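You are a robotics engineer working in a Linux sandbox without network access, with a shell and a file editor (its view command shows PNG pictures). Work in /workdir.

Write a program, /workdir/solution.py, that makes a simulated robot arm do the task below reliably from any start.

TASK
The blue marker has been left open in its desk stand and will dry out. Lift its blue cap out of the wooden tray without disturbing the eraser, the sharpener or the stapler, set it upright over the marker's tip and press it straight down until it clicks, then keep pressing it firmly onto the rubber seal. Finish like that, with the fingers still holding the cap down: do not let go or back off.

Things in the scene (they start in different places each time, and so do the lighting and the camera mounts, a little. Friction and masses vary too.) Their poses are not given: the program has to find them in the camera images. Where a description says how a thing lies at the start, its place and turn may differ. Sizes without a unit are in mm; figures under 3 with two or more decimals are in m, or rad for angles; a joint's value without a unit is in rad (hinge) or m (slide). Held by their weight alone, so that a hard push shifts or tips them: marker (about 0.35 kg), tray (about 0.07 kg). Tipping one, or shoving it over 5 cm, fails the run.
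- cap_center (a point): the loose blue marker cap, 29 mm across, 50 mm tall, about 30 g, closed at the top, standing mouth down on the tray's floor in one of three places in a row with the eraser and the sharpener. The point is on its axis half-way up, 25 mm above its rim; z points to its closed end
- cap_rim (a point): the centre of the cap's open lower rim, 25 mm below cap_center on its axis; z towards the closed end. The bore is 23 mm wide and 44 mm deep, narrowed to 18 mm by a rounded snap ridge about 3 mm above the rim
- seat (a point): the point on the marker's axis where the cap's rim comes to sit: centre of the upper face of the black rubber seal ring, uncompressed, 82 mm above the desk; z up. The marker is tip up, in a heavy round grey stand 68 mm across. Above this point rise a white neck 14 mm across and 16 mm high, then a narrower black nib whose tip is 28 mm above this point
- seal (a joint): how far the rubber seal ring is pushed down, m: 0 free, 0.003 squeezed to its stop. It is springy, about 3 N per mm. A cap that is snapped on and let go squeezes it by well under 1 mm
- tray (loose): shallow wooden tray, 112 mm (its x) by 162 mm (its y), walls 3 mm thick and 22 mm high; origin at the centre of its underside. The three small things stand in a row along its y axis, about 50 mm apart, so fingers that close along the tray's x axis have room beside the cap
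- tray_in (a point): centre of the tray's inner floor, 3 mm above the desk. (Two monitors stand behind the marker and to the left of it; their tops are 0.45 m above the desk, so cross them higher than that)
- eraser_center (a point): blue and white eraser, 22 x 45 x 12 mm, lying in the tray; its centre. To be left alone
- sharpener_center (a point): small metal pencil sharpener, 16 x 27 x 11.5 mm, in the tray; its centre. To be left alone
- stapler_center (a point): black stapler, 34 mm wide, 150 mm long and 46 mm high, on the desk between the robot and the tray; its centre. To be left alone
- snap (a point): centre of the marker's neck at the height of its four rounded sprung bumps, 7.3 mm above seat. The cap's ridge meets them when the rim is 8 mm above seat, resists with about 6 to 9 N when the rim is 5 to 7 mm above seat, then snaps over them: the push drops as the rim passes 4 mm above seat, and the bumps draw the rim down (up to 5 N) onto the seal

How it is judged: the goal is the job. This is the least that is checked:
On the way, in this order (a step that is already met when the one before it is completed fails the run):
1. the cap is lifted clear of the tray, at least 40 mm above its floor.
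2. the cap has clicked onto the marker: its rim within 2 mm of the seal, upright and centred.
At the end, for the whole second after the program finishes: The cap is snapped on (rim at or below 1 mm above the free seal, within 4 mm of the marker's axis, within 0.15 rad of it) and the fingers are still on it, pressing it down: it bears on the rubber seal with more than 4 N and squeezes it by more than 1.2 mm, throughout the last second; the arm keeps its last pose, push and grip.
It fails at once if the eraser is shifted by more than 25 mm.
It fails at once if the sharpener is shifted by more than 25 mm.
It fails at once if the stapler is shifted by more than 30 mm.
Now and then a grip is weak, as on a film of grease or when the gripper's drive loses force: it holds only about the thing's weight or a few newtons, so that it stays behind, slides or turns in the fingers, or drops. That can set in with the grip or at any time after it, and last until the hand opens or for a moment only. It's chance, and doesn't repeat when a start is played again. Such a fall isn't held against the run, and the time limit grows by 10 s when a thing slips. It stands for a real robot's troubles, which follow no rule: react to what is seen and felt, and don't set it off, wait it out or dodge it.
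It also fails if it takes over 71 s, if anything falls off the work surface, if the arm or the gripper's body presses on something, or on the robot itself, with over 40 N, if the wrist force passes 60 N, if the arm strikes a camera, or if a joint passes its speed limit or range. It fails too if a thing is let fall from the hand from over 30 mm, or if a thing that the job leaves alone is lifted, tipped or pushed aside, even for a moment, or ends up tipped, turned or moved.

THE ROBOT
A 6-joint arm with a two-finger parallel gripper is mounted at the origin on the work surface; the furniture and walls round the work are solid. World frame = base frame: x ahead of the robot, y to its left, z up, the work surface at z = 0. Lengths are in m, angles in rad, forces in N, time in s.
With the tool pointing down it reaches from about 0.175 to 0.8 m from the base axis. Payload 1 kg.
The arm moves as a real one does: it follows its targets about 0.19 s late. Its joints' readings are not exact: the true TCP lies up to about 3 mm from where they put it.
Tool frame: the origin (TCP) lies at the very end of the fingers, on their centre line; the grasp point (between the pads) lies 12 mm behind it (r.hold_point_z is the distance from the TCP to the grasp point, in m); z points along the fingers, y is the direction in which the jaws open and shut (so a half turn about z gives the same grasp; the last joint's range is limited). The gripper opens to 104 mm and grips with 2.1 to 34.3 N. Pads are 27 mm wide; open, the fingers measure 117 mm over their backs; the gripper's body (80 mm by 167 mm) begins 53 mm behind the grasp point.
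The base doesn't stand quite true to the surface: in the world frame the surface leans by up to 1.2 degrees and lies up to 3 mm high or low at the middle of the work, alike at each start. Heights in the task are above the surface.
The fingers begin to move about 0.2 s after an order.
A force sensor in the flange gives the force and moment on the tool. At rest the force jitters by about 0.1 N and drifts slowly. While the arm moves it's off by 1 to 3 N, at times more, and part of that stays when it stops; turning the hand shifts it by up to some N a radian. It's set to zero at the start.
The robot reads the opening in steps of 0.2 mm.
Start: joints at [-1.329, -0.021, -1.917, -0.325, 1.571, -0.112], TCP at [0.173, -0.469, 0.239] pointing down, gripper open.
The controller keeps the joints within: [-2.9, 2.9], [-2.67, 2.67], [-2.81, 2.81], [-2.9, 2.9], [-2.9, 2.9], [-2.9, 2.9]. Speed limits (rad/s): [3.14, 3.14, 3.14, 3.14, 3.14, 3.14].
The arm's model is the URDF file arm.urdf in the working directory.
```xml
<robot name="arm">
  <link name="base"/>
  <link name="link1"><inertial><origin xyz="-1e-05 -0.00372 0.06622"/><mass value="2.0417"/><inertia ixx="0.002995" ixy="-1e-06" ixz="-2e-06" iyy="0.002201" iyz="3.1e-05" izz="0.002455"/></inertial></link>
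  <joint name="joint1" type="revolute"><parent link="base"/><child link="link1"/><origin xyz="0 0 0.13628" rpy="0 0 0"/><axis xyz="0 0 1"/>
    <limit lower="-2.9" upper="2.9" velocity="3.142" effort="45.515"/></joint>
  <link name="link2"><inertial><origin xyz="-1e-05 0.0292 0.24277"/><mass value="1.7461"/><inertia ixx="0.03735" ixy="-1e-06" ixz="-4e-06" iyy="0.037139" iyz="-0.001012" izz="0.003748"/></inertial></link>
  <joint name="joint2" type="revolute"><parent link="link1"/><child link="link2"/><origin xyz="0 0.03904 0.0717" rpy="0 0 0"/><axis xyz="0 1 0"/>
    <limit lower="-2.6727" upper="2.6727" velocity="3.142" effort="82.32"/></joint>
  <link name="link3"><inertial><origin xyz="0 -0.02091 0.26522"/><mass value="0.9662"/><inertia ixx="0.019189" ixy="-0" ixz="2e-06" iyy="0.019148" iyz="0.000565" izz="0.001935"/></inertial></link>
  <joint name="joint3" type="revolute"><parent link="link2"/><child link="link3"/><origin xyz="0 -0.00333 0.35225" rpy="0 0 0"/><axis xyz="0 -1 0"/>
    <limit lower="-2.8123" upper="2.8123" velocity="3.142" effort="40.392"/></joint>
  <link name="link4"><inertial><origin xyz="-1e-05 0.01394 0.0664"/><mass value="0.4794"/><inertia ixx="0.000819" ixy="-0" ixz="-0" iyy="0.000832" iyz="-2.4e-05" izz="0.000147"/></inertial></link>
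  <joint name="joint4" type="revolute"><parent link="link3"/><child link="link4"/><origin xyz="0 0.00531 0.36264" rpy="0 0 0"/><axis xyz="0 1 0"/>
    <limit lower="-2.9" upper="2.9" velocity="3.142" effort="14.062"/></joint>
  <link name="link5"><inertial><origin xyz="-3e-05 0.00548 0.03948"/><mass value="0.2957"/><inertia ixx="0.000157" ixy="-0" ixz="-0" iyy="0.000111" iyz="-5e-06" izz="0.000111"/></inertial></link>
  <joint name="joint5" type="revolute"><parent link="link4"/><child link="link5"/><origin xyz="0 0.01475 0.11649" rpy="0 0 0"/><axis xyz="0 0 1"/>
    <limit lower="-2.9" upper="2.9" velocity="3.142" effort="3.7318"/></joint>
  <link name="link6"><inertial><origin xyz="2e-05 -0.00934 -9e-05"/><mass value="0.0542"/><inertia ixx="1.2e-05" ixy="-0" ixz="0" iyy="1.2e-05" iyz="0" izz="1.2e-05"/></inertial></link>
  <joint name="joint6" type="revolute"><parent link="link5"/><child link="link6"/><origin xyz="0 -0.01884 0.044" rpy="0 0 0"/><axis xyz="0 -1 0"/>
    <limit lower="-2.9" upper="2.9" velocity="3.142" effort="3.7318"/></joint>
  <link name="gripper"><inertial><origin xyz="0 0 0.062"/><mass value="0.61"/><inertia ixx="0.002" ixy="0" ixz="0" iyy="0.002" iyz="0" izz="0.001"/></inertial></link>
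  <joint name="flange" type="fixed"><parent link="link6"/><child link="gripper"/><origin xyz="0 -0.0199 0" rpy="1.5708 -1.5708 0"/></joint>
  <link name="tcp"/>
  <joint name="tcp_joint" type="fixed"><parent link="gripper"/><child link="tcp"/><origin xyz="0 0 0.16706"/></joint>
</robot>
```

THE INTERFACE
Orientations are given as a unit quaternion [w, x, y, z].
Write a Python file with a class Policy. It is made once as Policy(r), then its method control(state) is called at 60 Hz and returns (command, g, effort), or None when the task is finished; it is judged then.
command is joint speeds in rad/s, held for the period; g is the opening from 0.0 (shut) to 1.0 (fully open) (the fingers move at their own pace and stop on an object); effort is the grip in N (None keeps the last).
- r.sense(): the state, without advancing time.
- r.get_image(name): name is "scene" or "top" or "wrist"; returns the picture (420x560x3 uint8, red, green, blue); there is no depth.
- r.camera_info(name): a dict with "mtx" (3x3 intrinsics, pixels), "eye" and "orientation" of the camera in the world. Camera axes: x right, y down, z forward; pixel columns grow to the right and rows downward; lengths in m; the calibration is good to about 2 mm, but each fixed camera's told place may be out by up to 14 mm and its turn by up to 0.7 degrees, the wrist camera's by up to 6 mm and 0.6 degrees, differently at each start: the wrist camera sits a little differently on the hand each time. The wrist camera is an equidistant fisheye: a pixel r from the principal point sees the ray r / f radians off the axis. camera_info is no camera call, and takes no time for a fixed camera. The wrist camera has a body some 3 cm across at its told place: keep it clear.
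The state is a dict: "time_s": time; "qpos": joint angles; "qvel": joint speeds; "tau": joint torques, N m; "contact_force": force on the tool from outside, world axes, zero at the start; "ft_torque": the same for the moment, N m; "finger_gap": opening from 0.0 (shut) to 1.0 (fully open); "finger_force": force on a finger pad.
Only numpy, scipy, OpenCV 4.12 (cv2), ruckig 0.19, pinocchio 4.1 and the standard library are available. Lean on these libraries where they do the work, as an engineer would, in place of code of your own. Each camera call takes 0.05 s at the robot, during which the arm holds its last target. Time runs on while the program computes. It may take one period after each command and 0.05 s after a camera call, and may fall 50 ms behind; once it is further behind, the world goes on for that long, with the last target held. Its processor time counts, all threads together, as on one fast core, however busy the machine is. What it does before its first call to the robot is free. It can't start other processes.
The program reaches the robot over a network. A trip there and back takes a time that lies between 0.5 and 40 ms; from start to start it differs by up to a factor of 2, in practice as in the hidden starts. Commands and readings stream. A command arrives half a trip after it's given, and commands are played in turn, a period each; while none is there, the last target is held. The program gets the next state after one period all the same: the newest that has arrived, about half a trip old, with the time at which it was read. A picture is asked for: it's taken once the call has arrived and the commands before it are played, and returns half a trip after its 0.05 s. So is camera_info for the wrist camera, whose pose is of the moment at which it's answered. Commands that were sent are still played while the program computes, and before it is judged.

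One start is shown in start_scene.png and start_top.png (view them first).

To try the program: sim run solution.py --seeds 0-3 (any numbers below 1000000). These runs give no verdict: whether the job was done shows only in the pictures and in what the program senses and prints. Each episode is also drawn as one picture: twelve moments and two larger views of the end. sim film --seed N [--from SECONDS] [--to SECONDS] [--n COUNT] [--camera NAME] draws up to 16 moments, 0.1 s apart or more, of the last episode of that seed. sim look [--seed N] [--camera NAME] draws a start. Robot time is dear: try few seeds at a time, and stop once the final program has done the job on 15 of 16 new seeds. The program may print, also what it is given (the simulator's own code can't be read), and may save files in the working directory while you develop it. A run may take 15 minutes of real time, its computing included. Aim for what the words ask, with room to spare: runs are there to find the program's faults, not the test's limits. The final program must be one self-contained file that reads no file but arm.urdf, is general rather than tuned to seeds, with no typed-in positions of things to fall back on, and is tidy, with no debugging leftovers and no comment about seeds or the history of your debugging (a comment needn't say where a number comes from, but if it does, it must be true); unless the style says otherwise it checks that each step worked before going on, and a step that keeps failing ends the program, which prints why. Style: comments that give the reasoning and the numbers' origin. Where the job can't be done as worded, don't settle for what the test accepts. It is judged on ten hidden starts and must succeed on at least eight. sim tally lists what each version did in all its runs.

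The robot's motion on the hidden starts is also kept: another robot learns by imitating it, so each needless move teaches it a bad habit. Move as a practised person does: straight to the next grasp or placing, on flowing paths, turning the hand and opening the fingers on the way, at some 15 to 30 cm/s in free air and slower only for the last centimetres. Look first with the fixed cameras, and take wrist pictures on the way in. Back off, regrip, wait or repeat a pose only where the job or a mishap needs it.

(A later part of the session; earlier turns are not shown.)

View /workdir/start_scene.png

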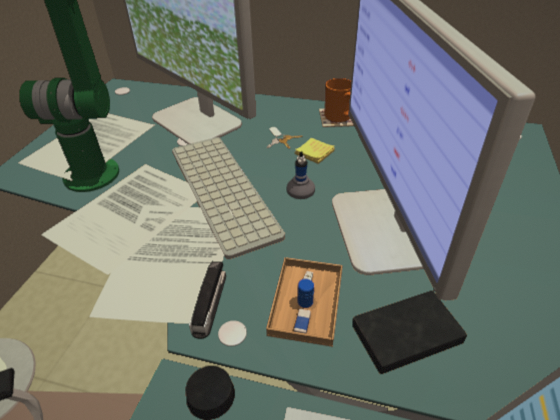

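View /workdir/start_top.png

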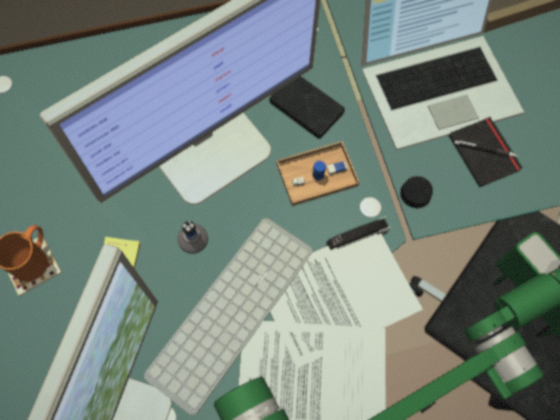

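```bash
cd /workdir; cp solution.py dev/sol_shape.py; cat > solution.py <<'E'
"""Put the blue cap on the marker and keep it pressed onto the seal.

The scene camera places the tray, the cap, the marker and the monitor behind it to a
couple of centimetres. Wrist pictures taken on the way in are then matched to edge models
of the fingers, the cap and the marker, in one filter that also learns how the camera sits
on the hand. At the end the held cap and the marker are in the same pictures, so the errors
of the mount and of the joint readings drop out of their alignment. That has to be good to
2 mm: an 18 mm ridge goes over a 14 mm neck.

The hand leans about its jaw axis. The marker can stand within a few centimetres of a
monitor, where an upright hand has no room, and the lean also lets the wrist camera see
under the cap.

Units are m, rad, N and s.
"""
import copy
import itertools
from collections import deque, namedtuple

import cv2
import numpy as np
import pinocchio as pin
import ruckig
from scipy.interpolate import CubicHermiteSpline
from scipy.ndimage import gaussian_filter1d
from scipy.spatial.transform import Rotation

cv2.setNumThreads(1)  # all threads' time is charged to the robot's clock

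DT = 1 / 60
EX, EY, EZ = np.eye(3)

# Given in the task.
START_JOINTS = np.array([-1.329, -0.021, -1.917, -0.325, 1.571, -0.112])
JOINT_LIMITS = np.array([2.9, 2.67, 2.81, 2.9, 2.9, 2.9])
REACH = 0.8
PICTURE_AGE = 0.05  # a picture is taken at the start of the 0.05 s that its call lasts
FULL_OPENING, PAD_HALF_WIDTH = 0.104, 0.0135
CAP_RADIUS, CAP_HEIGHT = 0.0145, 0.050
TRAY_SIZE, TRAY_WALL, TRAY_FLOOR = (0.112, 0.162), 0.022, 0.003
STAND_RADIUS, SEAT_HEIGHT, NIB_HEIGHT, SEAL_TRAVEL = 0.034, 0.082, 0.028, 0.003
STAPLER_HEIGHT, MONITOR_HEIGHT = 0.046, 0.45

# Edges that show in wrist pictures, as (radius, height), fitted to pictures from many sides.
CAP_RIM, CAP_TOP = (0.014, 0.0), (0.013, 0.0489)
CAP_SIDE_RADIUS, CAP_RIB_RADIUS, CAP_RIBS = 0.01415, 0.01445, (0.029, 0.039)
STAND_FOOT = (STAND_RADIUS, 0.001)
BARREL_FOOT, BARREL_BAND = (0.0125, 0.035), (0.0125, 0.050)
SEAL_FOOT, NIB_FOOT = (0.0141, 0.0769), (0.0041, 0.0983)
PAD_END = -0.002  # tool z
MONITOR_UNDERSIDE = 0.125  # triangulated in wrist pictures

# Points over the hand's bulk, in the tool frame. The body's 80 mm are, in the pictures, a
# case 40 mm thick and a bracket on the side away from the camera.
HAND_BULK = np.array([
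    *itertools.product((-0.02, 0, 0.02), np.linspace(-0.0835, 0.0835, 9), (-0.065, -0.11, -0.15)),  # case
    *itertools.product((-0.06, -0.04), (-0.02, 0, 0.02), (-0.09, -0.11)),  # bracket
    *itertools.product((0.06, 0.09), (-0.04, -0.01), (-0.13, -0.16)),  # wrist camera
    *itertools.product((-0.035, 0.035), (-0.035, 0.035), (-0.2, -0.25))])  # wrist

# At this lean the bracket reaches only 60 cos 30 - 90 sin 30 = 7 mm past the TCP.
LEAN = np.radians(30)
HALF_LEAN = np.radians(45)  # for a lying cap: it's gripped leaning one way, and upright leaning the other
GRIP_DEPTH = 0.022  # TCP under the cap's top; the fingers' low corners then clear the tray's wall
GRIP_FORCE = 30.0
APPROACH_OPENING = 0.052  # 11 mm to spare on each side of the cap
PRESS_FORCE = 12.0  # the 9 N that squeeze the seal to its stop, and the sensor's 3 N of error
BUMP_FORCE = 12.0  # well over the sensor's error in motion, well under the 40 N allowed
FREE_SPEED = 0.25
TRAVEL_HEIGHT = 0.17  # a held cap's rim then passes over the marker's tip


class Mishap(Exception):
    """A step didn't work, but the job can be taken up again."""


class GiveUp(Exception):
    """The job can't go on."""


def heading(angle):
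    return np.array([np.cos(angle), np.sin(angle), 0.0])


def bearing(v):
    return np.arctan2(v[..., 1], v[..., 0])


def wrap(angle):
    return (angle + np.pi) % (2 * np.pi) - np.pi


def unit(v):
    return v / np.linalg.norm(v, axis=-1, keepdims=True)


def transform(pose, points):
    return points @ pose.rotation.T + pose.translation


def standing(point):
    return pin.SE3(np.eye(3), point)


def lying(centre, angle):
    """A cap on its side, its closed end towards the bearing `angle`."""
    return pin.SE3(pin.rpy.rpyToMatrix(0, np.pi / 2, angle), centre - CAP_HEIGHT / 2 * heading(angle))


def is_lying(cap):
    return cap.rotation[2, 2] < 0.7


# ------------------------------------------------------------------------------ colours

def blueness(rgb):
    """Up to 0.4 on the cap and the barrel, 0 on all that isn't blue; shadows barely change it."""
    r, g, b = np.moveaxis(rgb, -1, 0)
    return np.clip((b - np.maximum(r, g)) / (b + 10), 0, 0.4)


def warmth(rgb):
    """Near 0.5 on wood, 0 on grey, negative on the green desk."""
    return (rgb[..., 0] - rgb[..., 2]) / (rgb[..., 0] + 10)


def greyness(rgb):
    """About -0.3 on the green desk, 0 on grey things."""
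    return 1.5 * (rgb[..., 0] - rgb[..., 1]) / (rgb[..., 1] + 10)


def darkness(rgb):
    return -0.25 * np.log(rgb.mean(-1) + 10)


def outlines(mask):
    return cv2.findContours(mask.astype(np.uint8), cv2.RETR_EXTERNAL, cv2.CHAIN_APPROX_SIMPLE)[0]


# ------------------------------------------------------------------------------ scene camera

def camera_pose(info):
    return pin.SE3(Rotation.from_quat(np.roll(info["orientation"], -1)).as_matrix(), np.array(info["eye"]))


def on_level(camera, normalised, height):
    """Where the rays through normalised image points meet a level plane."""
    rays = np.concatenate([normalised, np.ones_like(normalised[..., :1])], -1) @ camera.rotation.T
    return camera.translation + rays * (height - camera.translation[2]) / rays[..., 2:]


class FixedView:
    """A white-balanced picture from a fixed camera."""

    def __init__(self, image, info):
        rgb = cv2.GaussianBlur(image, (0, 0), 0.8).astype(np.float32)
        # The brightest things on the desk are paper and pale plastic, so they define white.
        sample = rgb[::3, ::3].reshape(-1, 3)
        white = np.median(sample[sample[:, 1] >= np.percentile(sample[:, 1], 95)], 0)
        self.rgb = rgb * (white.mean() / white).astype(np.float32)
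        self.mtx, self.pose = np.array(info["mtx"]), camera_pose(info)

    def on_level(self, pixels, height):
        return on_level(self.pose, (np.asarray(pixels) - self.mtx[:2, 2]) / np.diag(self.mtx)[:2], height)

    def colours(self, points):
        """Of a grid of world points; black outside the picture."""
        p = transform(self.pose.inverse(), points) @ self.mtx.T
        return cv2.remap(self.rgb, (p[..., :2] / p[..., 2:]).astype(np.float32), None, cv2.INTER_LINEAR)


class Monitor(namedtuple("Monitor", "point normal")):
    """The upright plane of the screen behind the marker."""

    def distance(self, points):
        return (points - self.point) @ self.normal

    def keep_off(self, point, margin):
        return point + max(margin - self.distance(point), 0) * self.normal


def find_monitor(view, screen):
    """The monitor's plane, from the top edge of its screen.

    Cast onto the level of that edge, the edge stays where it is and all the rest of the
    screen falls short of it, so it's the side of the hull that spans the largest triangle
    with the camera.
    """
    cast = view.on_level(screen[:, 0], MONITOR_HEIGHT - 0.015)  # less the frame round the screen
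    hull = cv2.approxPolyDP(cv2.convexHull(cast[:, :2].astype(np.float32)), 0.005, True)[:, 0]
    here = np.c_[hull - view.pose.translation[:2], np.zeros(len(hull))]
    there = np.roll(here, -1, 0)
    i = np.argmax(np.abs(np.cross(here, there)[:, 2]))
    normal = unit(np.cross(there[i] - here[i], EZ))
    return Monitor(np.r_[hull[i], 0], normal * -np.sign(normal @ here[i]))


def find_tray(view):
    """The wood-coloured patch of the tray's size: its outline, and the bearing of its long side."""
    best, least, warm = None, 0.06, warmth(view.rgb)
    for level in (0.1, 0.2, 0.3):  # glare pales the wood, so no one threshold suits all lighting
        for outline in outlines(warm > level):
            if cv2.contourArea(outline) < 500:
                continue
            hull = cv2.convexHull(outline)
            _, size, angle = cv2.minAreaRect(view.on_level(hull[:, 0], TRAY_WALL / 2)[:, :2].astype(np.float32))
            misfit = np.abs(np.sort(size) - TRAY_SIZE).sum()
            if misfit < least:
                best, least = (hull, np.radians(angle + 90 * (size[1] > size[0]))), misfit
    return best


Layout = namedtuple("Layout", "cap row marker monitor")


def survey(view):
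    """Rough places of the cap's rim and the marker's foot, the bearing of the tray's row, the monitor."""
    tray, blue = find_tray(view), blueness(view.rgb)
    patches = outlines((blue > 0.12) & (view.rgb[..., 2] > 105))
    if tray is None or not patches:
        return None
    screen = cv2.convexHull(max(patches, key=cv2.contourArea))
    in_tray, on_screen = np.zeros((2, *blue.shape), np.uint8)
    cv2.fillConvexPoly(in_tray, tray[0], 1)
    cv2.fillConvexPoly(on_screen, screen, 1)
    blue = np.maximum(blue - 0.1, 0)  # what glare and a poor white balance can add
    # Averaged over about its own size, the cap outweighs the eraser's smaller sleeve.
    _, cap_level, _, cap = cv2.minMaxLoc(cv2.GaussianBlur(blue, (0, 0), 6), in_tray)
    # The barrel is the only patch of dark blue away from the tray and within the arm's reach.
    blue[(view.rgb[..., 1] > 95) | (cv2.dilate(in_tray | on_screen, np.ones((7, 7))) > 0)] = 0
    cv2.circle(blue, cap, 22, 0, -1)
    rows, columns = np.nonzero(blue)
    far = np.linalg.norm(view.on_level(np.c_[columns, rows], BARREL_BAND[1]), axis=1) > REACH
    blue[rows[far], columns[far]] = 0
    _, barrel_level, _, barrel = cv2.minMaxLoc(cv2.GaussianBlur(blue, (0, 0), 4))
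    if min(cap_level, barrel_level) < 0.015:
        return None
    cap = view.on_level(cap, TRAY_FLOOR + CAP_HEIGHT / 2) - CAP_HEIGHT / 2 * EZ
    marker = view.on_level(barrel, BARREL_BAND[1]) * [1, 1, 0]
    return Layout(cap, tray[1], marker, find_monitor(view, screen))


def bare_spots(view, middle):
    """Places within 15 cm of `middle` that have 3 cm of bare desk round them, the roomiest first."""
    step = 0.005
    offsets = np.arange(-0.15, 0.15, step)
    grid = np.stack(np.meshgrid(middle[0] + offsets, middle[1] + offsets, [0.0]), -1)[:, :, 0]
    bare = np.pad(greyness(view.colours(grid)) < -0.12, 1).astype(np.uint8)
    room = (step * cv2.distanceTransform(bare, cv2.DIST_L2, 5))[1:-1:3, 1:-1:3].ravel()
    order = np.argsort(-room)
    return grid[::3, ::3].reshape(-1, 3)[order[room[order] > 0.03]]


# ------------------------------------------------------------------------------ edge models

# A run of model edge points, their tangents, and the direction in which `cue` rises.
Edge = namedtuple("Edge", "points tangents rising cue")


def line(start, end, count, rising, cue):
    points = np.linspace(start, end, count)
    return Edge(points, np.tile(unit(points[-1] - points[0]), (count, 1)), np.tile(rising, (count, 1)), cue)


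def arc(radius, height, middle, half_angle, count, rising=EZ, cue=None):
    """Part of a circle about z, centred on the bearing `middle`."""
    angles = middle + np.linspace(-half_angle, half_angle, count)
    radial = np.c_[np.cos(angles), np.sin(angles), np.zeros(count)]
    return Edge(radius * radial + height * EZ, np.cross(EZ, radial), np.tile(rising, (count, 1)), cue)


def flanks(radius, low, high, eye, count, cue):
    """The two outlines of a cylinder about z, seen from `eye`."""
    spread = np.arccos(min(radius / np.hypot(*eye[:2]), 1))
    sides = heading(bearing(eye) - spread), heading(bearing(eye) + spread)
    return [line(radius * s + low * EZ, radius * s + high * EZ, count, -s, cue) for s in sides]


def finger_edges(opening):
    """The end and the far side of each black pad, in the tool frame.

    They're the pads' outline only while the camera, 24 mm off centre, is between them.
    """
    x, z, edges = PAD_HALF_WIDTH, PAD_END, []
    for y in (-opening / 2, opening / 2):
        edges.append(line([0.8 * x, y, z], [-0.8 * x, y, z], 10, -EZ, darkness))
        edges.append(line([-x, y, z - 0.003], [-x, y, z - 0.028], 10, EX, darkness))
    return edges


def cap_edges(eye):
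    """The cap's outline, in a frame at the centre of its rim. An end whose face shows ends in its far half."""
    near = bearing(eye)
    return [arc(*CAP_RIM, near + np.pi * (eye[2] < 0), 1.2, 20, EZ, blueness),
            arc(*CAP_TOP, near + np.pi * (eye[2] > CAP_HEIGHT), 1.2, 16, -EZ, blueness),
            *flanks(CAP_SIDE_RADIUS, 0.003, 0.025, eye, 12, blueness),
            *flanks(CAP_RIB_RADIUS, *CAP_RIBS, eye, 4, blueness)]


def marker_edges(eye):
    """The stand's foot and the marker's changes of colour, in a frame on the desk under it."""
    near = bearing(eye)
    return [arc(*STAND_FOOT, near, 1.5, 36, EZ, greyness),
            arc(*BARREL_FOOT, near, 1.0, 10, EZ, blueness),
            arc(*BARREL_BAND, near, 1.0, 10, EZ, blueness),
            arc(*SEAL_FOOT, near, 1.1, 14, -EZ, blueness),
            *flanks(SEAL_FOOT[0], SEAL_FOOT[1] - 0.003, SEAL_FOOT[1] + 0.004, eye, 6, darkness),
            arc(*NIB_FOOT, near, 1.0, 5, EZ, darkness),
            *flanks(NIB_FOOT[0], NIB_FOOT[1] + 0.001, NIB_FOOT[1] + 0.004, eye, 3, darkness)]


CAP_HULL = np.vstack([arc(CAP_RADIUS, z, 0, np.pi, 16).points for z in (0, CAP_HEIGHT)])


# ------------------------------------------------------------------------------ wrist camera

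def edge_shift(rgb, cues, pixels, normals, reach):
    """The shift of a whole outline, within `reach` pixels, that lays most of it on edges."""
    size = 2 * reach + 1
    corner = np.floor(pixels.min(0)).astype(int) - reach - 3
    extent = np.ceil(pixels.max(0)).astype(int) + reach + 4 - corner
    patch = cv2.getRectSubPix(rgb, tuple(extent), tuple(corner + (extent - 1) / 2))
    # Blurring leaves an outline a pixel or two of slack for a wrong scale or tilt.
    slopes = {cue: np.gradient(cv2.GaussianBlur(cue(patch), (0, 0), 1.3)) for cue in set(cues)}
    votes = np.zeros((size, size), np.float32)
    for cue, (u, v), (nu, nv) in zip(cues, np.rint(pixels).astype(int) - corner - reach, normals):
        down, across = (s[v:v + size, u:u + size] for s in slopes[cue])
        votes += np.clip(nu * across + nv * down, -0.01, 0.035)  # so that no one strong edge wins
    return np.array(cv2.minMaxLoc(votes)[3], float) - reach


def edge_offsets(rgb, cues, pixels, normals, reach):
    """Distance along each normal to the picture's edge, in pixels; NaN where there's none."""
    step, skirt = 0.5, 5  # the picture's blur dies out within 5 steps of an edge
    along = np.arange(-int(reach / step) - skirt, int(reach / step) + skirt + 1) * step
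    grid = pixels[:, None] + normals[:, None] * along[:, None]
    sideways = normals[:, None, ::-1] * [1, -1]
    profiles = sum(cv2.remap(rgb, (grid + k * sideways).astype(np.float32), None, cv2.INTER_LINEAR)
                   for k in (-1, 0, 1)) / 3
    level = np.empty(profiles.shape[:2])
    for cue in set(cues):
        level[cues == cue] = cue(profiles[cues == cue])
    rise = (np.roll(level, -2, 1) - np.roll(level, 2, 1))[:, skirt:-skirt]
    best = np.argmax(rise * np.exp(-0.5 * (along[skirt:-skirt] / reach) ** 2), 1)
    rows = np.arange(len(pixels))
    # The cues aren't linear in colour, so they only pick the edge. Its exact place comes
    # from the share of the window round it that has the far side's colour.
    window = profiles[rows[:, None], best[:, None] + np.arange(2 * skirt + 1)]
    first, last = window[:, :2].mean(1), window[:, -2:].mean(1)
    contrast = np.sum((last - first) ** 2, 1)
    share = np.einsum("nkc,nc->nk", window - first[:, None], last - first) / (contrast[:, None] + 1e-6)
    offsets = along[best + skirt] + step * np.sum(0.5 - share, 1)
    return np.where((rise[rows, best] > 0.03) & (contrast > 10 ** 2), offsets, np.nan)


Shot = namedtuple("Shot", "rgb hand velocity opening")


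class Tracker:
    """An iterated Kalman filter over four poses, fed by edges in wrist pictures.

    "mount" is the camera in the tool frame, "hand" the tool in the world at the moment
    of the picture, "marker" is in the world, and "cap" is in the world or, while it's
    held, in the tool frame. Each has six error states: a shift, and a turn about its own
    origin, both in its parent's axes.
    """

    STATES = {name: slice(6 * i, 6 * i + 6) for i, name in enumerate(("mount", "hand", "cap", "marker"))}

    def __init__(self, mtx, mount):
        self.mtx, self.poses, self.cov, self.held, self.shot = mtx, {}, np.eye(24), False, None
        self.place("mount", mount, [0.003] * 3 + [0.005] * 3)  # half the task's error bounds

    def fork(self):
        """A copy on which to try out a guess."""
        twin = copy.copy(self)
        twin.poses, twin.cov = dict(self.poses), self.cov.copy()
        return twin

    def place(self, name, pose, sigmas):
        """Forget what's known of a pose and start again from a guess."""
        states = self.STATES[name]
        self.poses[name] = pose
        self.cov[states, :] = self.cov[:, states] = 0
        self.loosen(name, sigmas)

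    def loosen(self, name, sigmas=(0,) * 6, slide=(0, 0, 0)):
        """Allow for a pose having changed: by `sigmas` in each state, and along `slide`."""
        states, slide = self.STATES[name], np.r_[slide, 0, 0, 0]
        self.cov[states, states] += np.diag(np.square(sigmas)) + np.outer(slide, slide)

    def grip(self, hand):
        """Move the cap into the tool frame. The flat pads centre it and square it up."""
        cap, states = hand.inverse() * self.poses["cap"], self.STATES["cap"]
        axis = cap.rotation[:, 2]
        self.poses["cap"] = pin.SE3(pin.rpy.rotate("y", np.arctan2(axis[0], axis[2])), cap.translation * [1, 0, 1])
        change = np.eye(24)
        change[states, states] = np.diag([1, 0, 1, 0, 1, 0]) @ np.kron(np.eye(2), hand.rotation.T)
        self.cov = change @ self.cov @ change.T
        self.loosen("cap", [3e-4, 3e-4, 3e-4, 0.003, 0.01, 0.003])
        self.held = True

    def release(self, hand):
        """Put the cap back into the world, where it may settle a little."""
        self.place("cap", hand * self.poses["cap"], [0.002, 0.002, 0.003, 0.05, 0.05, 0.05])
        self.held = False

    def take(self, shot):
        """Start on a new picture."""
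        self.shot = shot
        self.place("hand", shot.hand, [1.5e-4] * 3 + [3e-4] * 3)
        self.loosen("hand", slide=0.006 * shot.velocity)  # the picture's moment is known to some ms

    def project(self, points):
        """Tool-frame points to pixels; the lens is an undistorted equidistant fisheye."""
        p = transform(self.poses["mount"].inverse(), points)
        return cv2.fisheye.distortPoints((p[:, :2] / np.maximum(p[:, 2:], 1e-3))[None], self.mtx, np.zeros(4))[0]

    def on_level(self, pixels, height):
        normalised = cv2.fisheye.undistortPoints(np.array([pixels], float), self.mtx, np.zeros(4))[0]
        return on_level(self.poses["hand"] * self.poses["mount"], normalised, height)

    def in_tool(self, name):
        if name == "fingers":
            return pin.SE3.Identity()
        if name == "cap" and self.held:
            return self.poses["cap"]
        return self.poses["hand"].inverse() * self.poses[name]

    def eye(self, name):
        """The camera's place in a model's frame."""
        return self.in_tool(name).actInv(self.poses["mount"].translation)

    def hidden(self, name):
        """A mask of the pixels at which the hand, or what it holds, is in front of `name`."""
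        # In the pictures the gripper's body blocks rays that lean 40 degrees or more towards it.
        body = [[-x, side * y, 1] for x, side in ((np.tan(np.radians(39)), 1), (3, -1)) for y in np.linspace(-2, 2, 9)]
        solids = []
        if name != "fingers":
            half, taper = self.shot.opening / 2, ((0, 0), (0.007, 0), (0, -0.06), (0.022, -0.06))
            solids += [[[x, side * (half + y), z] for x in (-PAD_HALF_WIDTH, PAD_HALF_WIDTH) for y, z in taper]
                       for side in (-1, 1)]
        if name == "marker" and self.held:
            solids.append(transform(self.poses["cap"], CAP_HULL))
        shapes = [self.project(self.poses["mount"].translation + body).astype(np.int32)]
        shapes += [cv2.convexHull(self.project(np.array(solid)).astype(np.int32)) for solid in solids]
        mask = np.zeros(self.shot.rgb.shape[:2], np.uint8)
        for shape in shapes:
            cv2.fillPoly(mask, [shape], 1)
            cv2.polylines(mask, [shape], True, 1, 5)
        return mask

    def outline(self, name):
        """The model's edge points that should show: points, tangents, rising, cues."""
        if name == "fingers":
            edges = finger_edges(self.shot.opening)
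        else:
            edges = (cap_edges if name == "cap" else marker_edges)(self.eye(name))
        parts = [np.vstack(part) for part in zip(*(e[:3] for e in edges))]
        cues = np.array([e.cue for e in edges for _ in e.points])
        pixels = np.rint(self.project(transform(self.in_tool(name), parts[0]))).astype(int)
        mask = self.hidden(name)
        shown = np.all((pixels >= 5) & (pixels < np.array(mask.shape[::-1]) - 5), 1)
        shown[shown] = mask[pixels[shown, 1], pixels[shown, 0]] == 0
        return [part[shown] for part in (*parts, cues)]

    def linearise(self, name, points, tangents, rising):
        """The edge points' pixels, their normals, and how far each state moves them along those."""
        pose, tiny = self.in_tool(name), 1e-5
        points = transform(pose, points)
        pixels = self.project(points)
        slope = np.stack([self.project(points + tiny * e) - pixels for e in np.eye(3)], -1) / tiny
        normals = unit(np.einsum("nij,nj->ni", slope, tangents @ pose.rotation.T))[:, ::-1] * [1, -1]
        pull = np.einsum("ni,nij->nj", normals, slope)
        sign = np.where(np.sum(pull * (rising @ pose.rotation.T), 1) < 0, -1, 1)[:, None]
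        normals, pull = sign * normals, sign * pull
        jacobian = np.zeros((len(points), 24))

        def fill(body, sense, points, pull):
            lever = points - self.poses[body].translation
            jacobian[:, self.STATES[body]] = sense * np.c_[pull, np.cross(lever, pull)]

        fill("mount", -1, points, pull)
        if name == "marker" or (name == "cap" and not self.held):
            points, pull = transform(self.poses["hand"], points), pull @ self.poses["hand"].rotation.T
            fill("hand", -1, points, pull)
        if name != "fingers":
            fill(name, 1, points, pull)
        return pixels, normals, jacobian

    def measure(self, name):
        """Fit one model to the picture, and return the share of its points that lie on edges.

        If that's too small to trust, nothing changes and the share is given as 0.
        """
        before, information, error = dict(self.poses), np.linalg.inv(self.cov), np.zeros(24)
        fit = 0
        for stage, (search, scale) in enumerate(((4, 2.0), (3, 1.0), (2, 0.6), (2, 0.5))):
            if stage < 2:  # other points may show at the place where the first stage finds it
                *model, cues = self.outline(name)
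            if len(cues) < 20:
                fit = 0
                break
            pixels, normals, jacobian = self.linearise(name, *model)
            shift = np.zeros(2)
            if stage == 0:
                spread = np.sqrt(np.max(np.sum(jacobian @ self.cov * jacobian, 1)))
                shift = edge_shift(self.shot.rgb, cues, pixels, normals, int(np.clip(3.5 * spread, 4, 60)))
            offsets = edge_offsets(self.shot.rgb, cues, pixels + shift, normals, search)
            found, offsets = np.isfinite(offsets), np.nan_to_num(offsets)
            fit = np.mean(found & (np.abs(offsets) < 0.8))
            # Cauchy weights. The points scatter by 0.3 pixels, but neighbours share their
            # errors, so each counts as if it were good to 0.7 only.
            weighted = jacobian.T * (found / (1 + (offsets / scale) ** 2) / 0.7 ** 2)
            posterior = information + weighted @ jacobian
            error += np.linalg.solve(posterior, weighted @ (offsets + normals @ shift) - information @ error)
            for body, pose in before.items():
                move = error[self.STATES[body]]
                self.poses[body] = pin.SE3(pin.exp3(move[3:]) @ pose.rotation, pose.translation + move[:3])
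        if fit < 0.6:
            self.poses = before
            return 0
        self.cov = np.linalg.inv(posterior)
        return fit

    def find(self, name):
        """Measure the cap or the marker, and if it isn't where it was, look further round."""
        sigmas, slide = [0.012, 0.012, 0.004, 0.02, 0.02, 0.02], np.zeros(3)
        if name == "cap" and self.held:
            # Between flat pads it can only slide, mostly along its axis, or turn about the jaw axis.
            axis = self.poses["cap"].rotation[:, 2]
            sigmas, slide = [0.002, 0, 0.002, 0, 0.1, 0], 0.008 * axis
            self.loosen(name, slide=3e-4 * axis)
        if self.measure(name):
            return True
        cov = self.cov.copy()
        self.loosen(name, sigmas, slide)
        if self.measure(name):
            return True
        self.cov = cov
        return False

    def stray_cap(self):
        """The middle of the fallen cap and the bearing of its length, from the blue patch of its size."""
        best, least, eye = None, np.log(2), (self.poses["hand"] * self.poses["mount"]).translation
        blue = blueness(cv2.GaussianBlur(self.shot.rgb, (0, 0), 1))
        foot = self.poses["marker"].translation
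        barrel = self.project(transform(self.in_tool("marker"), np.outer([0.03, SEAT_HEIGHT], EZ))).astype(int)
        cv2.line(blue, *map(tuple, barrel), 0, int(0.034 * self.mtx[0, 0] / np.linalg.norm(foot + 0.06 * EZ - eye)))
        for level in (0.15, 0.25, 0.35):  # a high one parts it from the eraser's paler sleeve
            for outline in outlines(blue > level):
                if cv2.contourArea(outline) < 200:
                    continue
                cast = self.on_level(outline[:, 0], foot[2] + CAP_RADIUS)[:, :2].astype(np.float32)
                middle, size, angle = cv2.minAreaRect(cast)
                middle = np.r_[middle, foot[2] + CAP_RADIUS]
                # From any side but end on it shows some 1500 mm2, three times the sleeve.
                area = cv2.contourArea(outline) * np.sum((middle - eye) ** 2) / self.mtx[0, 0] ** 2
                misfit = abs(np.log(area / 1.5e-3))
                if misfit < least and np.linalg.norm(middle) < REACH:
                    best, least = (middle, np.radians(angle + 90 * (size[1] > size[0]))), misfit
        return best

    def ribbing(self):
        """How much more the cap ripples where its ribs should be than at the same distance from its rim."""
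        near, ripples = bearing(self.eye("cap")), []
        for heights in (np.linspace(*CAP_RIBS, 30), CAP_HEIGHT - np.linspace(*CAP_RIBS, 30)):
            points = np.vstack([arc(CAP_RADIUS, z, near, 0.9, 25).points for z in heights])
            pixels = self.project(transform(self.in_tool("cap"), points)).reshape(30, 25, 2).astype(np.float32)
            shade = darkness(cv2.remap(self.shot.rgb, pixels, None, cv2.INTER_LINEAR))
            # The medians keep a shadow's edge, which doesn't follow the circles, out of it.
            ripples.append(np.median(np.abs(np.median(shade - gaussian_filter1d(shade, 4, 0), 1))))
        return (ripples[0] - ripples[1]) / (sum(ripples) + 1e-9)


# ------------------------------------------------------------------------------ motion

def hand_rotation(yaw, lean, roll=0.0):
    """Fingers down, the wrist leaning by `lean` towards the bearing `yaw`, where the camera is too."""
    return pin.rpy.rpyToMatrix(roll, lean, yaw) @ np.diag([1.0, -1, -1])


def hand_place(point, yaw, lean):
    return np.r_[point, yaw, lean, 0]


def raised(place, by):
    return place + np.r_[by * EZ, 0, 0, 0]


def rightwards(point):
    """The bearing to the robot's right and a little outwards: clear of the monitor on the left."""
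    return bearing(point) - np.radians(80)


class Arm:
    """Jerk-limited motion of the hand's place (x, y, z, yaw, lean, roll), turned into joint speeds.

    A new goal may be given at any time; the path then bends towards it without stopping.
    """

    def __init__(self):
        self.model = pin.buildModelFromUrdf("arm.urdf")
        self.data, self.tcp = self.model.createData(), self.model.getFrameId("tcp")
        # Speeds add up on the controller's target, which starts at the stated joints. The
        # first readings are some mrad off that.
        self.target = START_JOINTS.copy()
        start = self.pose(self.target)
        self.planner, self.plan, self.sample = ruckig.Ruckig(6, DT), ruckig.InputParameter(6), ruckig.OutputParameter(6)
        angles = pin.rpy.matrixToRpy(start.rotation @ hand_rotation(0, 0))[::-1]
        self.plan.current_position = np.r_[start.translation, angles]
        self.plan.max_acceleration = [0.8] * 3 + [4.0] * 3
        self.plan.max_jerk = [30.0] * 3 + [100.0] * 3  # high enough not to undershoot a lowered speed
        self.trail = deque([self.place], maxlen=30)  # the last half second's places
        self.arrived = False
        self.stop()

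    def pose(self, joints):
        pin.framesForwardKinematics(self.model, self.data, joints)
        return self.data.oMf[self.tcp].copy()

    def solve(self, place, joints):
        """Newton's inverse kinematics from nearby joints."""
        rotation = hand_rotation(*place[3:])
        for _ in range(2):
            pose = self.pose(joints)
            jacobian = pin.computeFrameJacobian(self.model, self.data, joints, self.tcp, pin.LOCAL_WORLD_ALIGNED)
            error = np.r_[place[:3] - pose.translation, pin.log3(rotation @ pose.rotation.T)]
            joints = joints + np.linalg.solve(jacobian, error)
        return joints

    def can_reach(self, place):
        """Within the joints' ranges, and with joint 4's housing, 45 mm in radius, over the desk's clutter."""
        joints = self.target
        for between in np.linspace(self.place, place, 20):
            joints = self.solve(between, joints)
        missed = np.linalg.norm(self.pose(joints).translation - place[:3]) > 1e-3
        return not missed and np.all(np.abs(joints) < JOINT_LIMITS - 0.1) and self.data.oMi[4].translation[2] > 0.095

    @property
    def place(self):
        """Where the hand is told to be now; it gets there 0.19 s later."""
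        return np.array(self.plan.current_position)

    def to_go(self):
        """The distance to the goal, a radian counting as the 0.1 m that it moves the hand's ends."""
        return np.linalg.norm((self.plan.target_position - self.place) * [1, 1, 1, 0.1, 0.1, 0.1])

    def move(self, goal, speed=FREE_SPEED, sink=None):
        """Go straight to `goal`; or, given `sink`, line up at once and change height at that speed."""
        self.plan.target_position = goal
        self.plan.max_velocity = [speed, speed, sink or speed] + [1.2] * 3
        self.plan.synchronization = ruckig.Synchronization.No if sink else ruckig.Synchronization.Time
        self.arrived = False

    def stop(self):
        speed = np.array(self.plan.current_velocity)
        self.move(self.place + speed * np.abs(speed) / (2 * np.array(self.plan.max_acceleration)), sink=FREE_SPEED)

    def step(self):
        self.arrived = self.planner.update(self.plan, self.sample) == ruckig.Result.Finished
        self.sample.pass_to_input(self.plan)
        self.trail.append(self.place)
        joints = self.solve(self.place, self.target)
        if np.any(np.abs(joints) > JOINT_LIMITS):
            raise GiveUp("the path leaves a joint's range")
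        speeds = np.clip((joints - self.target) / DT, -2.5, 2.5)  # the limit is 3.14
        self.target = self.target + speeds * DT
        return speeds


def placing_yaw(marker, monitor):
    """The bearing towards which the hand leans at the marker.

    From the robot's right it swings round as far as it must for the hand's bulk to stay
    35 mm off the monitor behind, at most until it lies flat along that or, at 85 degrees,
    joint 6 nears the end of its range.
    """
    right = rightwards(marker)
    swing = np.clip(wrap(bearing(monitor.normal) - right), -np.radians(85), 0)
    for yaw in np.linspace(right, right + swing, 30):
        if monitor.distance(marker + HAND_BULK @ hand_rotation(yaw, LEAN).T).min() > 0.035:
            break
    return yaw


# ------------------------------------------------------------------------------ the job

class Policy:
    """The job is a generator that yields once a period, having set the arm's goal and the jaws'."""

    def __init__(self, r):
        self.arm, self.r = Arm(), r
        self.state, self.opening = r.sense(), FULL_OPENING
        self.forces = deque(maxlen=20)  # the last third of a second's
        self.scene = self.layout = self.tracker = None
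        self.yaw = None  # of the hand at the marker
        self.gripped_at = None  # the cap's pose when it was last gripped
        self.job = self.run()

    def control(self, state):
        self.state = state
        self.forces.append(state["contact_force"])
        try:
            next(self.job)
            return self.arm.step(), self.opening / FULL_OPENING, GRIP_FORCE
        except GiveUp as reason:
            print("Giving up:", reason)
        except StopIteration:
            pass
        return None

    def run(self):
        self.look_round()
        fetch = self.pick_from_tray
        for _ in range(6):
            try:
                if not self.tracker.held:
                    yield from self.make_room()
                    yield from fetch()
                if not self.engaged():
                    yield from self.turn_upright()
                    yield from self.carry()
                yield from self.press()
                return
            except Mishap as mishap:
                print(f"At {self.state['time_s']:.1f} s {mishap}")
                if self.gripped_at is not None:
                    fetch = self.pick_again
        raise GiveUp("the cap wouldn't go on in six tries")

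    # Sensing and waiting

    @property
    def hand(self):
        return self.arm.pose(self.state["qpos"])

    @property
    def gap(self):
        return self.state["finger_gap"] * FULL_OPENING

    def mean_force(self, periods=20):
        return np.mean(list(self.forces)[-periods:], 0)

    def picture(self):
        """Give the tracker a wrist picture, with the hand's pose at the moment it was taken."""
        before = self.r.sense()
        image = self.r.get_image("wrist")
        self.state = after = self.r.sense()
        joints = CubicHermiteSpline(*([before[key], after[key]] for key in ("time_s", "qpos", "qvel")))
        moment = after["time_s"] - PICTURE_AGE
        hand, soon = (self.arm.pose(joints(t)) for t in (moment, moment + 0.01))
        self.tracker.take(Shot(image.astype(np.float32), hand, (soon.translation - hand.translation) / 0.01, self.gap))

    def sight(self, *names):
        """Take a wrist picture; whether all the named things were found in it."""
        self.picture()
        return all([self.tracker.find(name) for name in names])

    def insist(self, *names):
        """Sight things that the next move depends on. The arm slows into its goal meanwhile."""
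        for _ in range(6):
            if self.sight(*names):
                return
            yield from self.pause(0.12)
        raise Mishap(f"the wrist camera couldn't make out the {' and the '.join(names)}")

    def check_grip(self):
        if self.tracker.held and self.gap < 2 * CAP_RADIUS - 0.004:
            self.tracker.release(self.hand)
            self.arm.stop()
            raise Mishap("the cap left the fingers")

    def until(self, done):
        """Let the arm run on, watching for a lost cap and for anything in the way."""
        while not done():
            self.check_grip()
            if np.linalg.norm(self.mean_force(2) - self.forces[0]) > BUMP_FORCE:
                self.arm.move(self.arm.trail[0], sink=FREE_SPEED)
                yield from [None] * 40  # until it's back and the force has died away
                raise Mishap("the hand bumped into something")
            yield

    def within(self, distance):
        yield from self.until(lambda: self.arm.to_go() < distance)

    def arrive(self):
        yield from self.until(lambda: self.arm.arrived)

    def pause(self, seconds, unless=lambda: False):
        end = self.state["time_s"] + seconds
        yield from self.until(lambda: self.state["time_s"] >= end or unless())

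    # Places for the hand

    @property
    def cap(self):
        return self.tracker.poses["cap"]

    @property
    def marker(self):
        return self.tracker.poses["marker"]

    def rim(self):
        """The held cap's rim, from the seat, if it hasn't slid since it was last seen."""
        return self.hand.act(self.cap.translation) - self.marker.act(SEAT_HEIGHT * EZ)

    def engaged(self):
        """Whether the held cap is down over the neck."""
        return self.rim()[2] < NIB_HEIGHT / 2 and np.hypot(*self.rim()[:2]) < 0.008

    def around(self, point, yaw, lean, back=0.0):
        """With the grasp point, between the pads, at `point`; or drawn `back` along the fingers."""
        return hand_place(point + (self.r.hold_point_z - back) * hand_rotation(yaw, lean)[:, 2], yaw, lean)

    def grasp(self, yaw, lean=LEAN, back=0.0, cap=None):
        """For gripping the cap; if it lies, at the bearing of its length that's nearest to `yaw`."""
        cap = self.cap if cap is None else cap
        if is_lying(cap):
            # About half-way along, the fingers' low corners 4 mm over what it lies on.
            yaw += wrap(2 * (bearing(cap.rotation[:, 2]) - yaw)) / 2
            height = 0.004 + PAD_HALF_WIDTH * abs(np.sin(lean)) - CAP_RADIUS
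            return hand_place(cap.act(0.027 * EZ) + height * EZ, yaw, lean)
        height = CAP_HEIGHT - GRIP_DEPTH + self.r.hold_point_z * np.cos(lean)
        return self.around(cap.act(height * EZ), yaw, lean, back)

    def upright_lean(self):
        """The lean at which the held cap is upright."""
        return np.arctan2(-self.cap.rotation[0, 2], -self.cap.rotation[2, 2])

    def over_seat(self, height, short=0.0):
        """For holding the cap upright with its rim `height` over the seat, or `short` of that."""
        lean = self.upright_lean()
        rim = self.marker.act(SEAT_HEIGHT * EZ) + height * EZ + short * heading(self.yaw)
        return hand_place(rim - hand_rotation(self.yaw, lean) @ self.cap.translation, self.yaw, lean)

    # The steps of the job

    def look_round(self):
        for _ in range(3):
            self.scene = FixedView(self.r.get_image("scene"), self.r.camera_info("scene"))
            self.layout = survey(self.scene)
            if self.layout:
                break
        else:
            raise GiveUp("the scene camera doesn't show the tray, the cap and the marker")
        self.yaw = placing_yaw(self.layout.marker, self.layout.monitor)
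        info = self.r.camera_info("wrist")
        self.tracker = Tracker(np.array(info["mtx"]), self.hand.inverse() * camera_pose(info))
        for name, point in (("cap", self.layout.cap), ("marker", self.layout.marker)):
            # The scene camera's errors across the desk; the desk's in height and lean.
            self.tracker.place(name, standing(point), [0.015, 0.015, 0.005, 0.012, 0.012, 0.01])
        self.picture()
        self.tracker.measure("fingers")

    def make_room(self):
        """Slide the marker out, if it stands too close to the monitor for the cap to come down on it.

        The fingers reach 20 mm past the cap's axis, and the scene camera may put the distance
        15 mm too high. The slide is well inside the 50 mm that the marker may be moved.
        """
        monitor, slide, lean = self.layout.monitor, 0.03, np.radians(40)  # the bracket then stays behind
        if monitor.distance(self.layout.marker) > 0.035:
            return

        def barrel(back=0.0):
            return self.around(self.marker.act(0.058 * EZ), self.yaw, lean, back)  # clear of the stand

        self.opening = APPROACH_OPENING
        self.arm.move(barrel(0.11))
        yield from self.within(0.03)
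        yield from self.insist("marker")
        self.arm.move(barrel(0.05), 0.15)
        yield from self.within(0.012)
        yield from self.insist("marker")
        goal = self.marker.translation + slide * monitor.normal
        for _ in range(3):
            self.arm.move(barrel(), 0.08)
            yield from self.close_jaws()
            self.tracker.place("marker", pin.SE3(self.marker.rotation, goal), [0.004, 0.004, 0.001] + [0.01] * 3)
            self.arm.move(barrel(), 0.05)
            yield from self.arrive()
            yield from self.open_jaws()
            yield from self.insist("marker")
            if (goal - self.marker.translation) @ monitor.normal < 0.005:
                break
        else:
            raise GiveUp("the marker won't slide out from under the monitor")
        self.layout = self.layout._replace(marker=self.layout.marker + slide * monitor.normal)
        self.arm.move(barrel(0.1))
        yield from self.within(0.03)

    def tray_yaw(self):
        """The jaws close across the row, and the hand leans along it, to the robot's right."""
        return wrap(self.layout.row + np.pi * (np.cross(self.layout.cap, heading(self.layout.row))[2] > 0))

    def pick_from_tray(self):
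        yaw = self.tray_yaw()
        self.arm.move(self.grasp(yaw, back=0.09))
        yield from self.within(0.06)
        yield from self.insist("cap")
        self.opening = APPROACH_OPENING
        self.arm.move(self.grasp(yaw, back=0.05), 0.2)
        yield from self.within(0.012)
        yield from self.take_hold(yaw, LEAN)

    def take_hold(self, yaw, lean):
        """From just over the cap, down round it and shut."""
        yield from self.insist("cap")
        self.arm.move(self.grasp(yaw, lean), 0.1, sink=0.1)
        yield from self.within(0.012)
        self.sight("cap")
        self.arm.move(self.grasp(yaw, lean), 0.06, sink=0.05)
        yield from self.close_jaws()
        self.gripped_at = self.cap
        if abs(self.gap - 2 * CAP_RADIUS) > 0.003:
            raise Mishap("the fingers didn't close on the cap")
        self.tracker.grip(self.hand)

    def close_jaws(self):
        yield from self.arrive()
        # The fingers answer 0.2 s late, by when the arm has caught up with its target.
        self.opening = 0.0
        yield from self.pause(1.0, unless=lambda: self.state["finger_force"] > 0.6 * GRIP_FORCE)

    def open_jaws(self):
        self.opening = APPROACH_OPENING
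        for _ in range(60):  # unwatched: letting go of a pressed cap changes the force at a stroke
            if self.gap > APPROACH_OPENING - 0.01:
                self.forces.extend([self.state["contact_force"]] * self.forces.maxlen)
                return
            yield
        raise GiveUp("the fingers don't open")

    def carry(self):
        # Straight up until the rim is over the tray's wall, then on a rising line to the
        # marker, coming in from the side that the hand leans to, where there's room.
        start = self.arm.place
        if start[2] < 0.1:
            self.arm.move(raised(start, 0.1))
            yield from self.within(0.075)
        # It stays short by more than the scene camera's error until the wrist camera has
        # found the marker, which may have a monitor close behind it.
        self.arm.move(self.over_seat(NIB_HEIGHT + 0.045, short=0.04))
        yield from self.within(0.02)
        yield from self.insist("cap", "marker")
        self.arm.move(self.over_seat(NIB_HEIGHT + 0.035), 0.15)
        yield from self.within(0.006)
        yield from self.insist("cap", "marker")
        self.arm.move(self.over_seat(NIB_HEIGHT - 0.01), 0.1, sink=0.06)
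        yield from self.within(0.018)
        self.sight("cap", "marker")

    def press(self):
        for _ in range(4):
            if (yield from self.push()):
                return
            print(f"At {self.state['time_s']:.1f} s the cap slid in the fingers")
            yield from self.regrip()
        raise GiveUp("the cap keeps sliding in the fingers")

    def push(self):
        """Down through the click onto the seal, and hold. Returns False if the cap slides instead."""
        zero, force, sag, holding = self.mean_force()[2], 0.0, np.zeros(2), 0
        level = None  # the height to hold, once the force is reached
        for _ in range(round(6 / DT)):
            self.check_grip()
            height = self.rim()[2]
            force += 0.25 * (self.state["contact_force"][2] - zero - force)
            # The ridge meets the bumps at 8 mm and is past them at 4. A force well before
            # that, or twice the snap's, means that the cap has landed on something.
            if height > 0.004 and force > (6 if height > 0.013 else 19):
                self.arm.move(self.over_seat(NIB_HEIGHT + 0.02), 0.1, sink=0.1)
                yield from [None] * 50
                raise Mishap("the cap caught on the marker")
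            if height < -SEAL_TRAVEL - 0.006:
                return False
            if level is None and height < 0.001 and force > PRESS_FORCE:
                level = self.arm.place[2]
            # The arm gives some 0.3 mm sideways per newton of push, which would drag the
            # marker along. This gain is about the most that the arm's lag allows.
            goal = self.over_seat(-0.03)
            sag = np.clip(sag - 3.5 * DT * self.rim()[:2], -0.006, 0.006)
            goal[:2] += sag
            if level is not None:
                goal[2], holding = level, holding + 1
                if holding > 0.5 / DT:
                    seated = self.sight("cap") and self.rim()[2] < 0.001
                    return seated and self.mean_force(8)[2] - zero > 0.75 * PRESS_FORCE
            # Slowing as the force builds keeps the lag from overshooting it.
            ceiling = 22 if height > 0.001 else PRESS_FORCE + 3
            speed = 0.03 if height > 0.016 else np.clip(1e-3 * (ceiling - force), 0.002, 0.015)
            self.arm.move(goal, 0.05, sink=speed)
            yield
        return False

    # Mishaps

    def regrip(self):
        """Let the cap sit on the marker, and take hold of it again where it should be held."""
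        self.arm.stop()
        self.sight("cap")
        self.tracker.release(self.hand)
        yield from self.open_jaws()
        self.arm.move(self.grasp(self.yaw), 0.06)
        yield from self.within(0.012)
        yield from self.take_hold(self.yaw, LEAN)

    def pick_again(self):
        """Find the cap after it has been lost, and grip it."""
        self.opening = APPROACH_OPENING
        lost_at = self.cap.translation
        # If it stayed behind or slid down onto the marker, it's in view from here.
        over_marker = np.linalg.norm((lost_at - self.marker.translation)[:2]) < 0.02
        resting = standing(self.marker.act((SEAT_HEIGHT + 0.007) * EZ)) if over_marker else self.gripped_at
        if np.linalg.norm((lost_at - resting.translation)[:2]) < 0.06 and not is_lying(resting):
            yaw = self.yaw if over_marker else self.arm.place[3]
            above = self.grasp(yaw, back=0.05, cap=resting)
            above[2] = max(above[2], self.arm.place[2])
            self.arm.move(above, 0.15, sink=0.15)
            yield from self.pause(0.5)
            self.tracker.place("cap", resting, [0.003, 0.003, 0.002] + [0.05] * 3)
            self.picture()
            if self.tracker.measure("cap") > 0.75:
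                self.arm.move(self.grasp(yaw, back=0.05), 0.15)
                yield from self.within(0.012)
                yield from self.take_hold(yaw, LEAN)
                return
        yield from self.search(lost_at)
        yield from self.pick_fallen()

    def look_from(self, point):
        """A picture at rest, from about over `point`, with the hand as it is when it carries the cap."""
        point = self.layout.monitor.keep_off(np.r_[point[:2], TRAVEL_HEIGHT], 0.14)
        point[1] = min(point[1], self.marker.translation[1])  # the other monitor is to the marker's left
        yield from self.travel(hand_place(point, rightwards(point), LEAN))
        yield from self.arrive()
        yield from self.pause(0.3)
        self.picture()

    def search(self, lost_at):
        """Find the fallen cap, and how it lies. It lands near where it was lost, or further along."""
        self.opening = FULL_OPENING
        for point in (lost_at, self.layout.cap - 0.05 * EY, self.marker.translation - 0.05 * EX):
            yield from self.look_from(point)
            found = self.tracker.stray_cap()
            if found is None:
                continue
            # One view can't tell a standing cap from one that lies along the line of sight.
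            middle, shots = found[0], []
            for side in (-0.03, 0.04):
                yield from self.look_from(middle + side * heading(rightwards(middle) + np.pi) + min(side, 0) * EX)
                shots.append(self.tracker.shot)
            middle, angle = self.tracker.stray_cap() or found
            guesses = [(lying(middle, angle + turn), [0.05, 0.05, 0.15]) for turn in (0, np.pi)]
            guesses.append((standing(middle - CAP_RADIUS * EZ + 0.005 * heading(rightwards(middle))), [0.03] * 3))
            trials = []
            for guess, turns in guesses:
                trial, fits, ribs = self.tracker.fork(), [], []
                trial.place("cap", guess, [0.012] * 3 + turns)  # it may have landed on the keyboard
                for shot in (shots[1], shots[0]):
                    trial.take(shot)
                    fits.append(trial.measure("cap"))
                    ribs.append(trial.ribbing() if fits[-1] else 0)
                    yield
                trials.append((sum(fits) + 0.5 * sum(ribs), trial))
            score, trial = max(trials, key=lambda t: t[0])
            if score > 0.9:
                self.tracker = trial
                return
        raise GiveUp("the fallen cap can't be found")

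    def clearance(self, place):
        """The least room round the hand's bulk at a place; negative where the arm can't go."""
        points = place[:3] + HAND_BULK @ hand_rotation(*place[3:]).T
        foot = self.marker.translation
        high = points[:, 2] > MONITOR_UNDERSIDE - 0.01
        to_monitor = self.layout.monitor.distance(points[high]).min() - 0.015  # less its error
        off_axis = points - foot - np.outer(np.clip(points[:, 2] - foot[2], 0, SEAT_HEIGHT + NIB_HEIGHT), EZ)
        to_marker = np.linalg.norm(off_axis, axis=1).min() - CAP_RADIUS
        # The stapler is between the robot and the tray; nothing else in reach tops the tray's wall.
        tray = self.layout.cap
        by_stapler = (np.abs(bearing(points) - bearing(tray)) < 0.35) & (np.hypot(*points.T[:2]) < np.hypot(*tray[:2]) - 0.07)
        to_desk = np.min(points[:, 2] - foot[2] - np.where(by_stapler, STAPLER_HEIGHT, TRAY_WALL))
        room = min(to_monitor, to_marker, to_desk)
        return room if room <= 0 or self.arm.can_reach(place) else -1

    def standing_grip(self, cap):
        """The grip on a lying cap from which it can be stood up, the camera looking down on it."""
        return bearing(-cap.rotation[:, 2]), -HALF_LEAN

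    def pick_fallen(self):
        """Grip the cap where it has landed: ready to go on the marker if there's room, or else anyhow."""
        if is_lying(self.cap):
            best = self.standing_grip(self.cap)
            others = [(wrap(best[0] + turn), lean) for lean in np.radians([0, -20, 20]) for turn in (0, np.pi)]
        else:
            best = self.tray_yaw(), LEAN
            others = [(yaw, LEAN) for yaw in np.radians([-60, -120, -30, -150, 60, 120])]
        room = {}
        for grip in (best, *others):
            room[grip] = min(self.clearance(self.grasp(*grip)), 0.008)  # the first with enough wins
            yield
        yaw, lean = max(room, key=room.get)
        if room[yaw, lean] <= 0:
            raise GiveUp("there's no room to grip the fallen cap")
        self.opening = APPROACH_OPENING - 0.008  # it may lie close to other things
        yield from self.travel(raised(self.grasp(yaw, lean), 0.045))
        yield from self.within(0.005)
        yield from self.take_hold(yaw, lean)

    def travel(self, goal):
        """Up, across and down to `goal`. A large turn of the hand is made clear of the monitors."""
        here, over = self.arm.place, goal.copy()
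        here[2] = over[2] = TRAVEL_HEIGHT
        legs = [here, over]
        if abs(goal[3] - here[3]) > 1.6 or abs(goal[4] - here[4]) > 0.9:
            hub = self.layout.monitor.keep_off((self.layout.cap + self.layout.marker) / 2, 0.22)
            legs[1:1] = [np.r_[hub[:2], here[2:]], np.r_[hub[:2], over[2:]]]
        for leg in legs:
            self.arm.move(leg)
            yield from self.within(0.02)
        self.arm.move(goal, sink=0.15)

    def turn_upright(self):
        """Bring a cap that was picked up lying into the upright, after turning it round if need be."""
        if abs(self.upright_lean()) > HALF_LEAN + 0.2:
            yield from self.lay_down()
            yield from self.pick_fallen()
            if abs(self.upright_lean()) > HALF_LEAN + 0.2:
                raise Mishap("the cap still lay awkwardly")
        here = self.arm.place
        if abs(self.upright_lean() - here[4]) > 0.3 or abs(self.yaw - here[3]) > 1.6 or self.gripped_at.translation[1] > self.layout.cap[1] + 0.05:
            yield from self.travel(self.over_seat(NIB_HEIGHT + 0.045, short=0.06))

    def lay_down(self):
        """Lay the cap on bare desk, pointing left or right, where the hand has room to lean over its top."""
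        error = (self.marker.translation - self.layout.marker) * [1, 1, 0]  # the scene camera's
        desk = self.marker.translation[2]
        for spot, side in itertools.product(bare_spots(self.scene, (self.layout.cap + self.layout.marker) / 2), (1, -1)):
            cap = lying(spot + error + (desk + CAP_RADIUS) * EZ, bearing(spot) + side * np.pi / 2)
            held = self.hand * self.cap
            yaw = wrap(self.arm.place[3] + bearing(cap.rotation[:, 2]) - bearing(held.rotation[:, 2]))
            lean = wrap(2 * (self.upright_lean() - np.pi / 2)) / 2  # at which the cap is level
            goal = hand_place(cap.translation - hand_rotation(yaw, lean) @ self.cap.translation, yaw, lean)
            if min(self.clearance(goal), self.clearance(self.grasp(*self.standing_grip(cap), cap=cap))) > 0.008:
                break
            yield
        else:
            raise GiveUp("there's no bare desk on which to turn the cap round")
        yield from self.travel(raised(goal, 0.015))
        yield from self.within(0.005)
        self.arm.move(goal, 0.05, sink=0.04)
        yield from self.arrive()
        yield from self.pause(0.1)
        self.tracker.release(self.hand)
        yield from self.open_jaws()
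E
cat > dev/wrap.py <<'E'


# ---- dev logging
import pickle, time
_Base = Policy
_measure = Tracker.measure
LOG = dict(log=[], pics=[], fixed=[], meas=[])
_shots = []
def _m(self, name, *a, **k):
    t0=time.process_time();ok = _measure(self, name, *a, **k)
    i = next(i for i, s in _shots[::-1] if s is self.shot)
    LOG['meas'].append(dict(pic=i, name=name, ok=ok>0, held=self.held, poses={k: v.homogeneous.copy() for k, v in self.poses.items()}, cov=self.cov.copy(), opening=self.shot.opening, fit=ok, cpu=time.process_time()-t0))
    return ok
Tracker.measure = _m
_rib = Tracker.ribbing
def _r(self):
    v = _rib(self); print('  rib %.2f fit %.2f' % (v, LOG['meas'][-1]['fit']), self.poses['cap'].translation.round(3), self.poses['cap'].rotation[:, 2].round(2)); return v
Tracker.ribbing = _r
class _R:
    def __init__(s, r): s.r = r; s.hold_point_z = r.hold_point_z
    def sense(s): return s.r.sense()
    def camera_info(s, n):
        ci = s.r.camera_info(n); LOG['ci_' + n] = ci; return ci
    def get_image(s, n):
        b = s.r.sense(); im = s.r.get_image(n)
        LOG['pics' if n == 'wrist' else 'fixed'].append(dict(n=n, im=im, before=b, after=s.r.sense())); return im
class Policy(_Base):
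    def __init__(s, r): super().__init__(_R(r))
    def picture(s):
        super().picture(); _shots.append((len(LOG['pics'])-1, s.tracker.shot))
    def control(s, st):
        try: out = super().control(st)
        except Exception:
            import traceback; print(traceback.format_exc()); out = None
        if out is None:
            f='/workdir/dev/d/r_%d.pkl' % (time.time() * 1000 % 1e9); LOG['layout']=(*s.layout[:3],tuple(s.layout[3])); pickle.dump(LOG, open(f, 'wb'))
            L=LOG['log'];ff=[l[0]['finger_force'] for l in L if np.isfinite(l[3])]
            print('log', f, 'rim', (s.rim()*1e3).round(1), 'F', s.mean_force(8).round(1), 'min grip %.1f'%min(ff or [0]), 'misses', sum(not m['ok'] for m in LOG['meas']))
        else: LOG['log'].append((st, s.arm.place, s.opening, s.rim()[2] if s.tracker.held else np.nan))
        return out
E
cd dev; sed -i "s/T.opening=m\['opening'\];T.rgb=p\['im'\].astype('f4')/T.shot=S.Shot(p['im'].astype('f4'),None,None,m['opening'])/" show.py; sed -i "s/T.rgb/T.shot.rgb/g" t1.py
python -c "
from t1 import *
L=pickle.load(open('looks2.pkl','rb'));import sol_shape as O
for s,o in L.items():
    v=S.FixedView(*o['scene']);a=S.survey(v);b=O.survey(O.FixedView(*o['scene']));n=len(S.bare_spots(v,(a.cap+a.marker)/2))
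    if b is None or abs(a.cap-b.cap).max()>.004 or abs(a.marker-b.marker).max()>.004 or abs(S.wrap(2*(a.row-b.tray_bearing)))>.08 or n<8: print(s,a[:3],b and b[:3],n)
"; sh go.sh 12; sh go.sh 48
```

```text
50 (array([ 0.5808, -0.2347,  0.003 ]), np.float64(1.6139134457978759), array([0.5093, 0.1142, 0.    ])) None 65
seed 12: ran (17.25 s)
  peaks (forces smoothed over 0.04 s; joint_speed as a share of its limit): {'wrist_N': 13.92, 'joint_speed': 0.48}
  printed:
    log /workdir/dev/d/r_222943578.pkl rim [ 1.6  0.1 -3.9] F [ 0.7  2.4 14.5] min grip 29.8 misses 0
seed 12 drawn, picture: /workdir/pics/film_21_12.png
1 run
seed 48: ran (17.2 s)
  peaks (forces smoothed over 0.04 s; joint_speed as a share of its limit): {'wrist_N': 13.67, 'joint_speed': 0.47}
  printed:
    log /workdir/dev/d/r_222982344.pkl rim [ 1.5  0.1 -3.4] F [-3.  -1.2 13.1] min grip 1.6 misses 0
seed 48 drawn, picture: /workdir/pics/film_22_48.png
1 run
```

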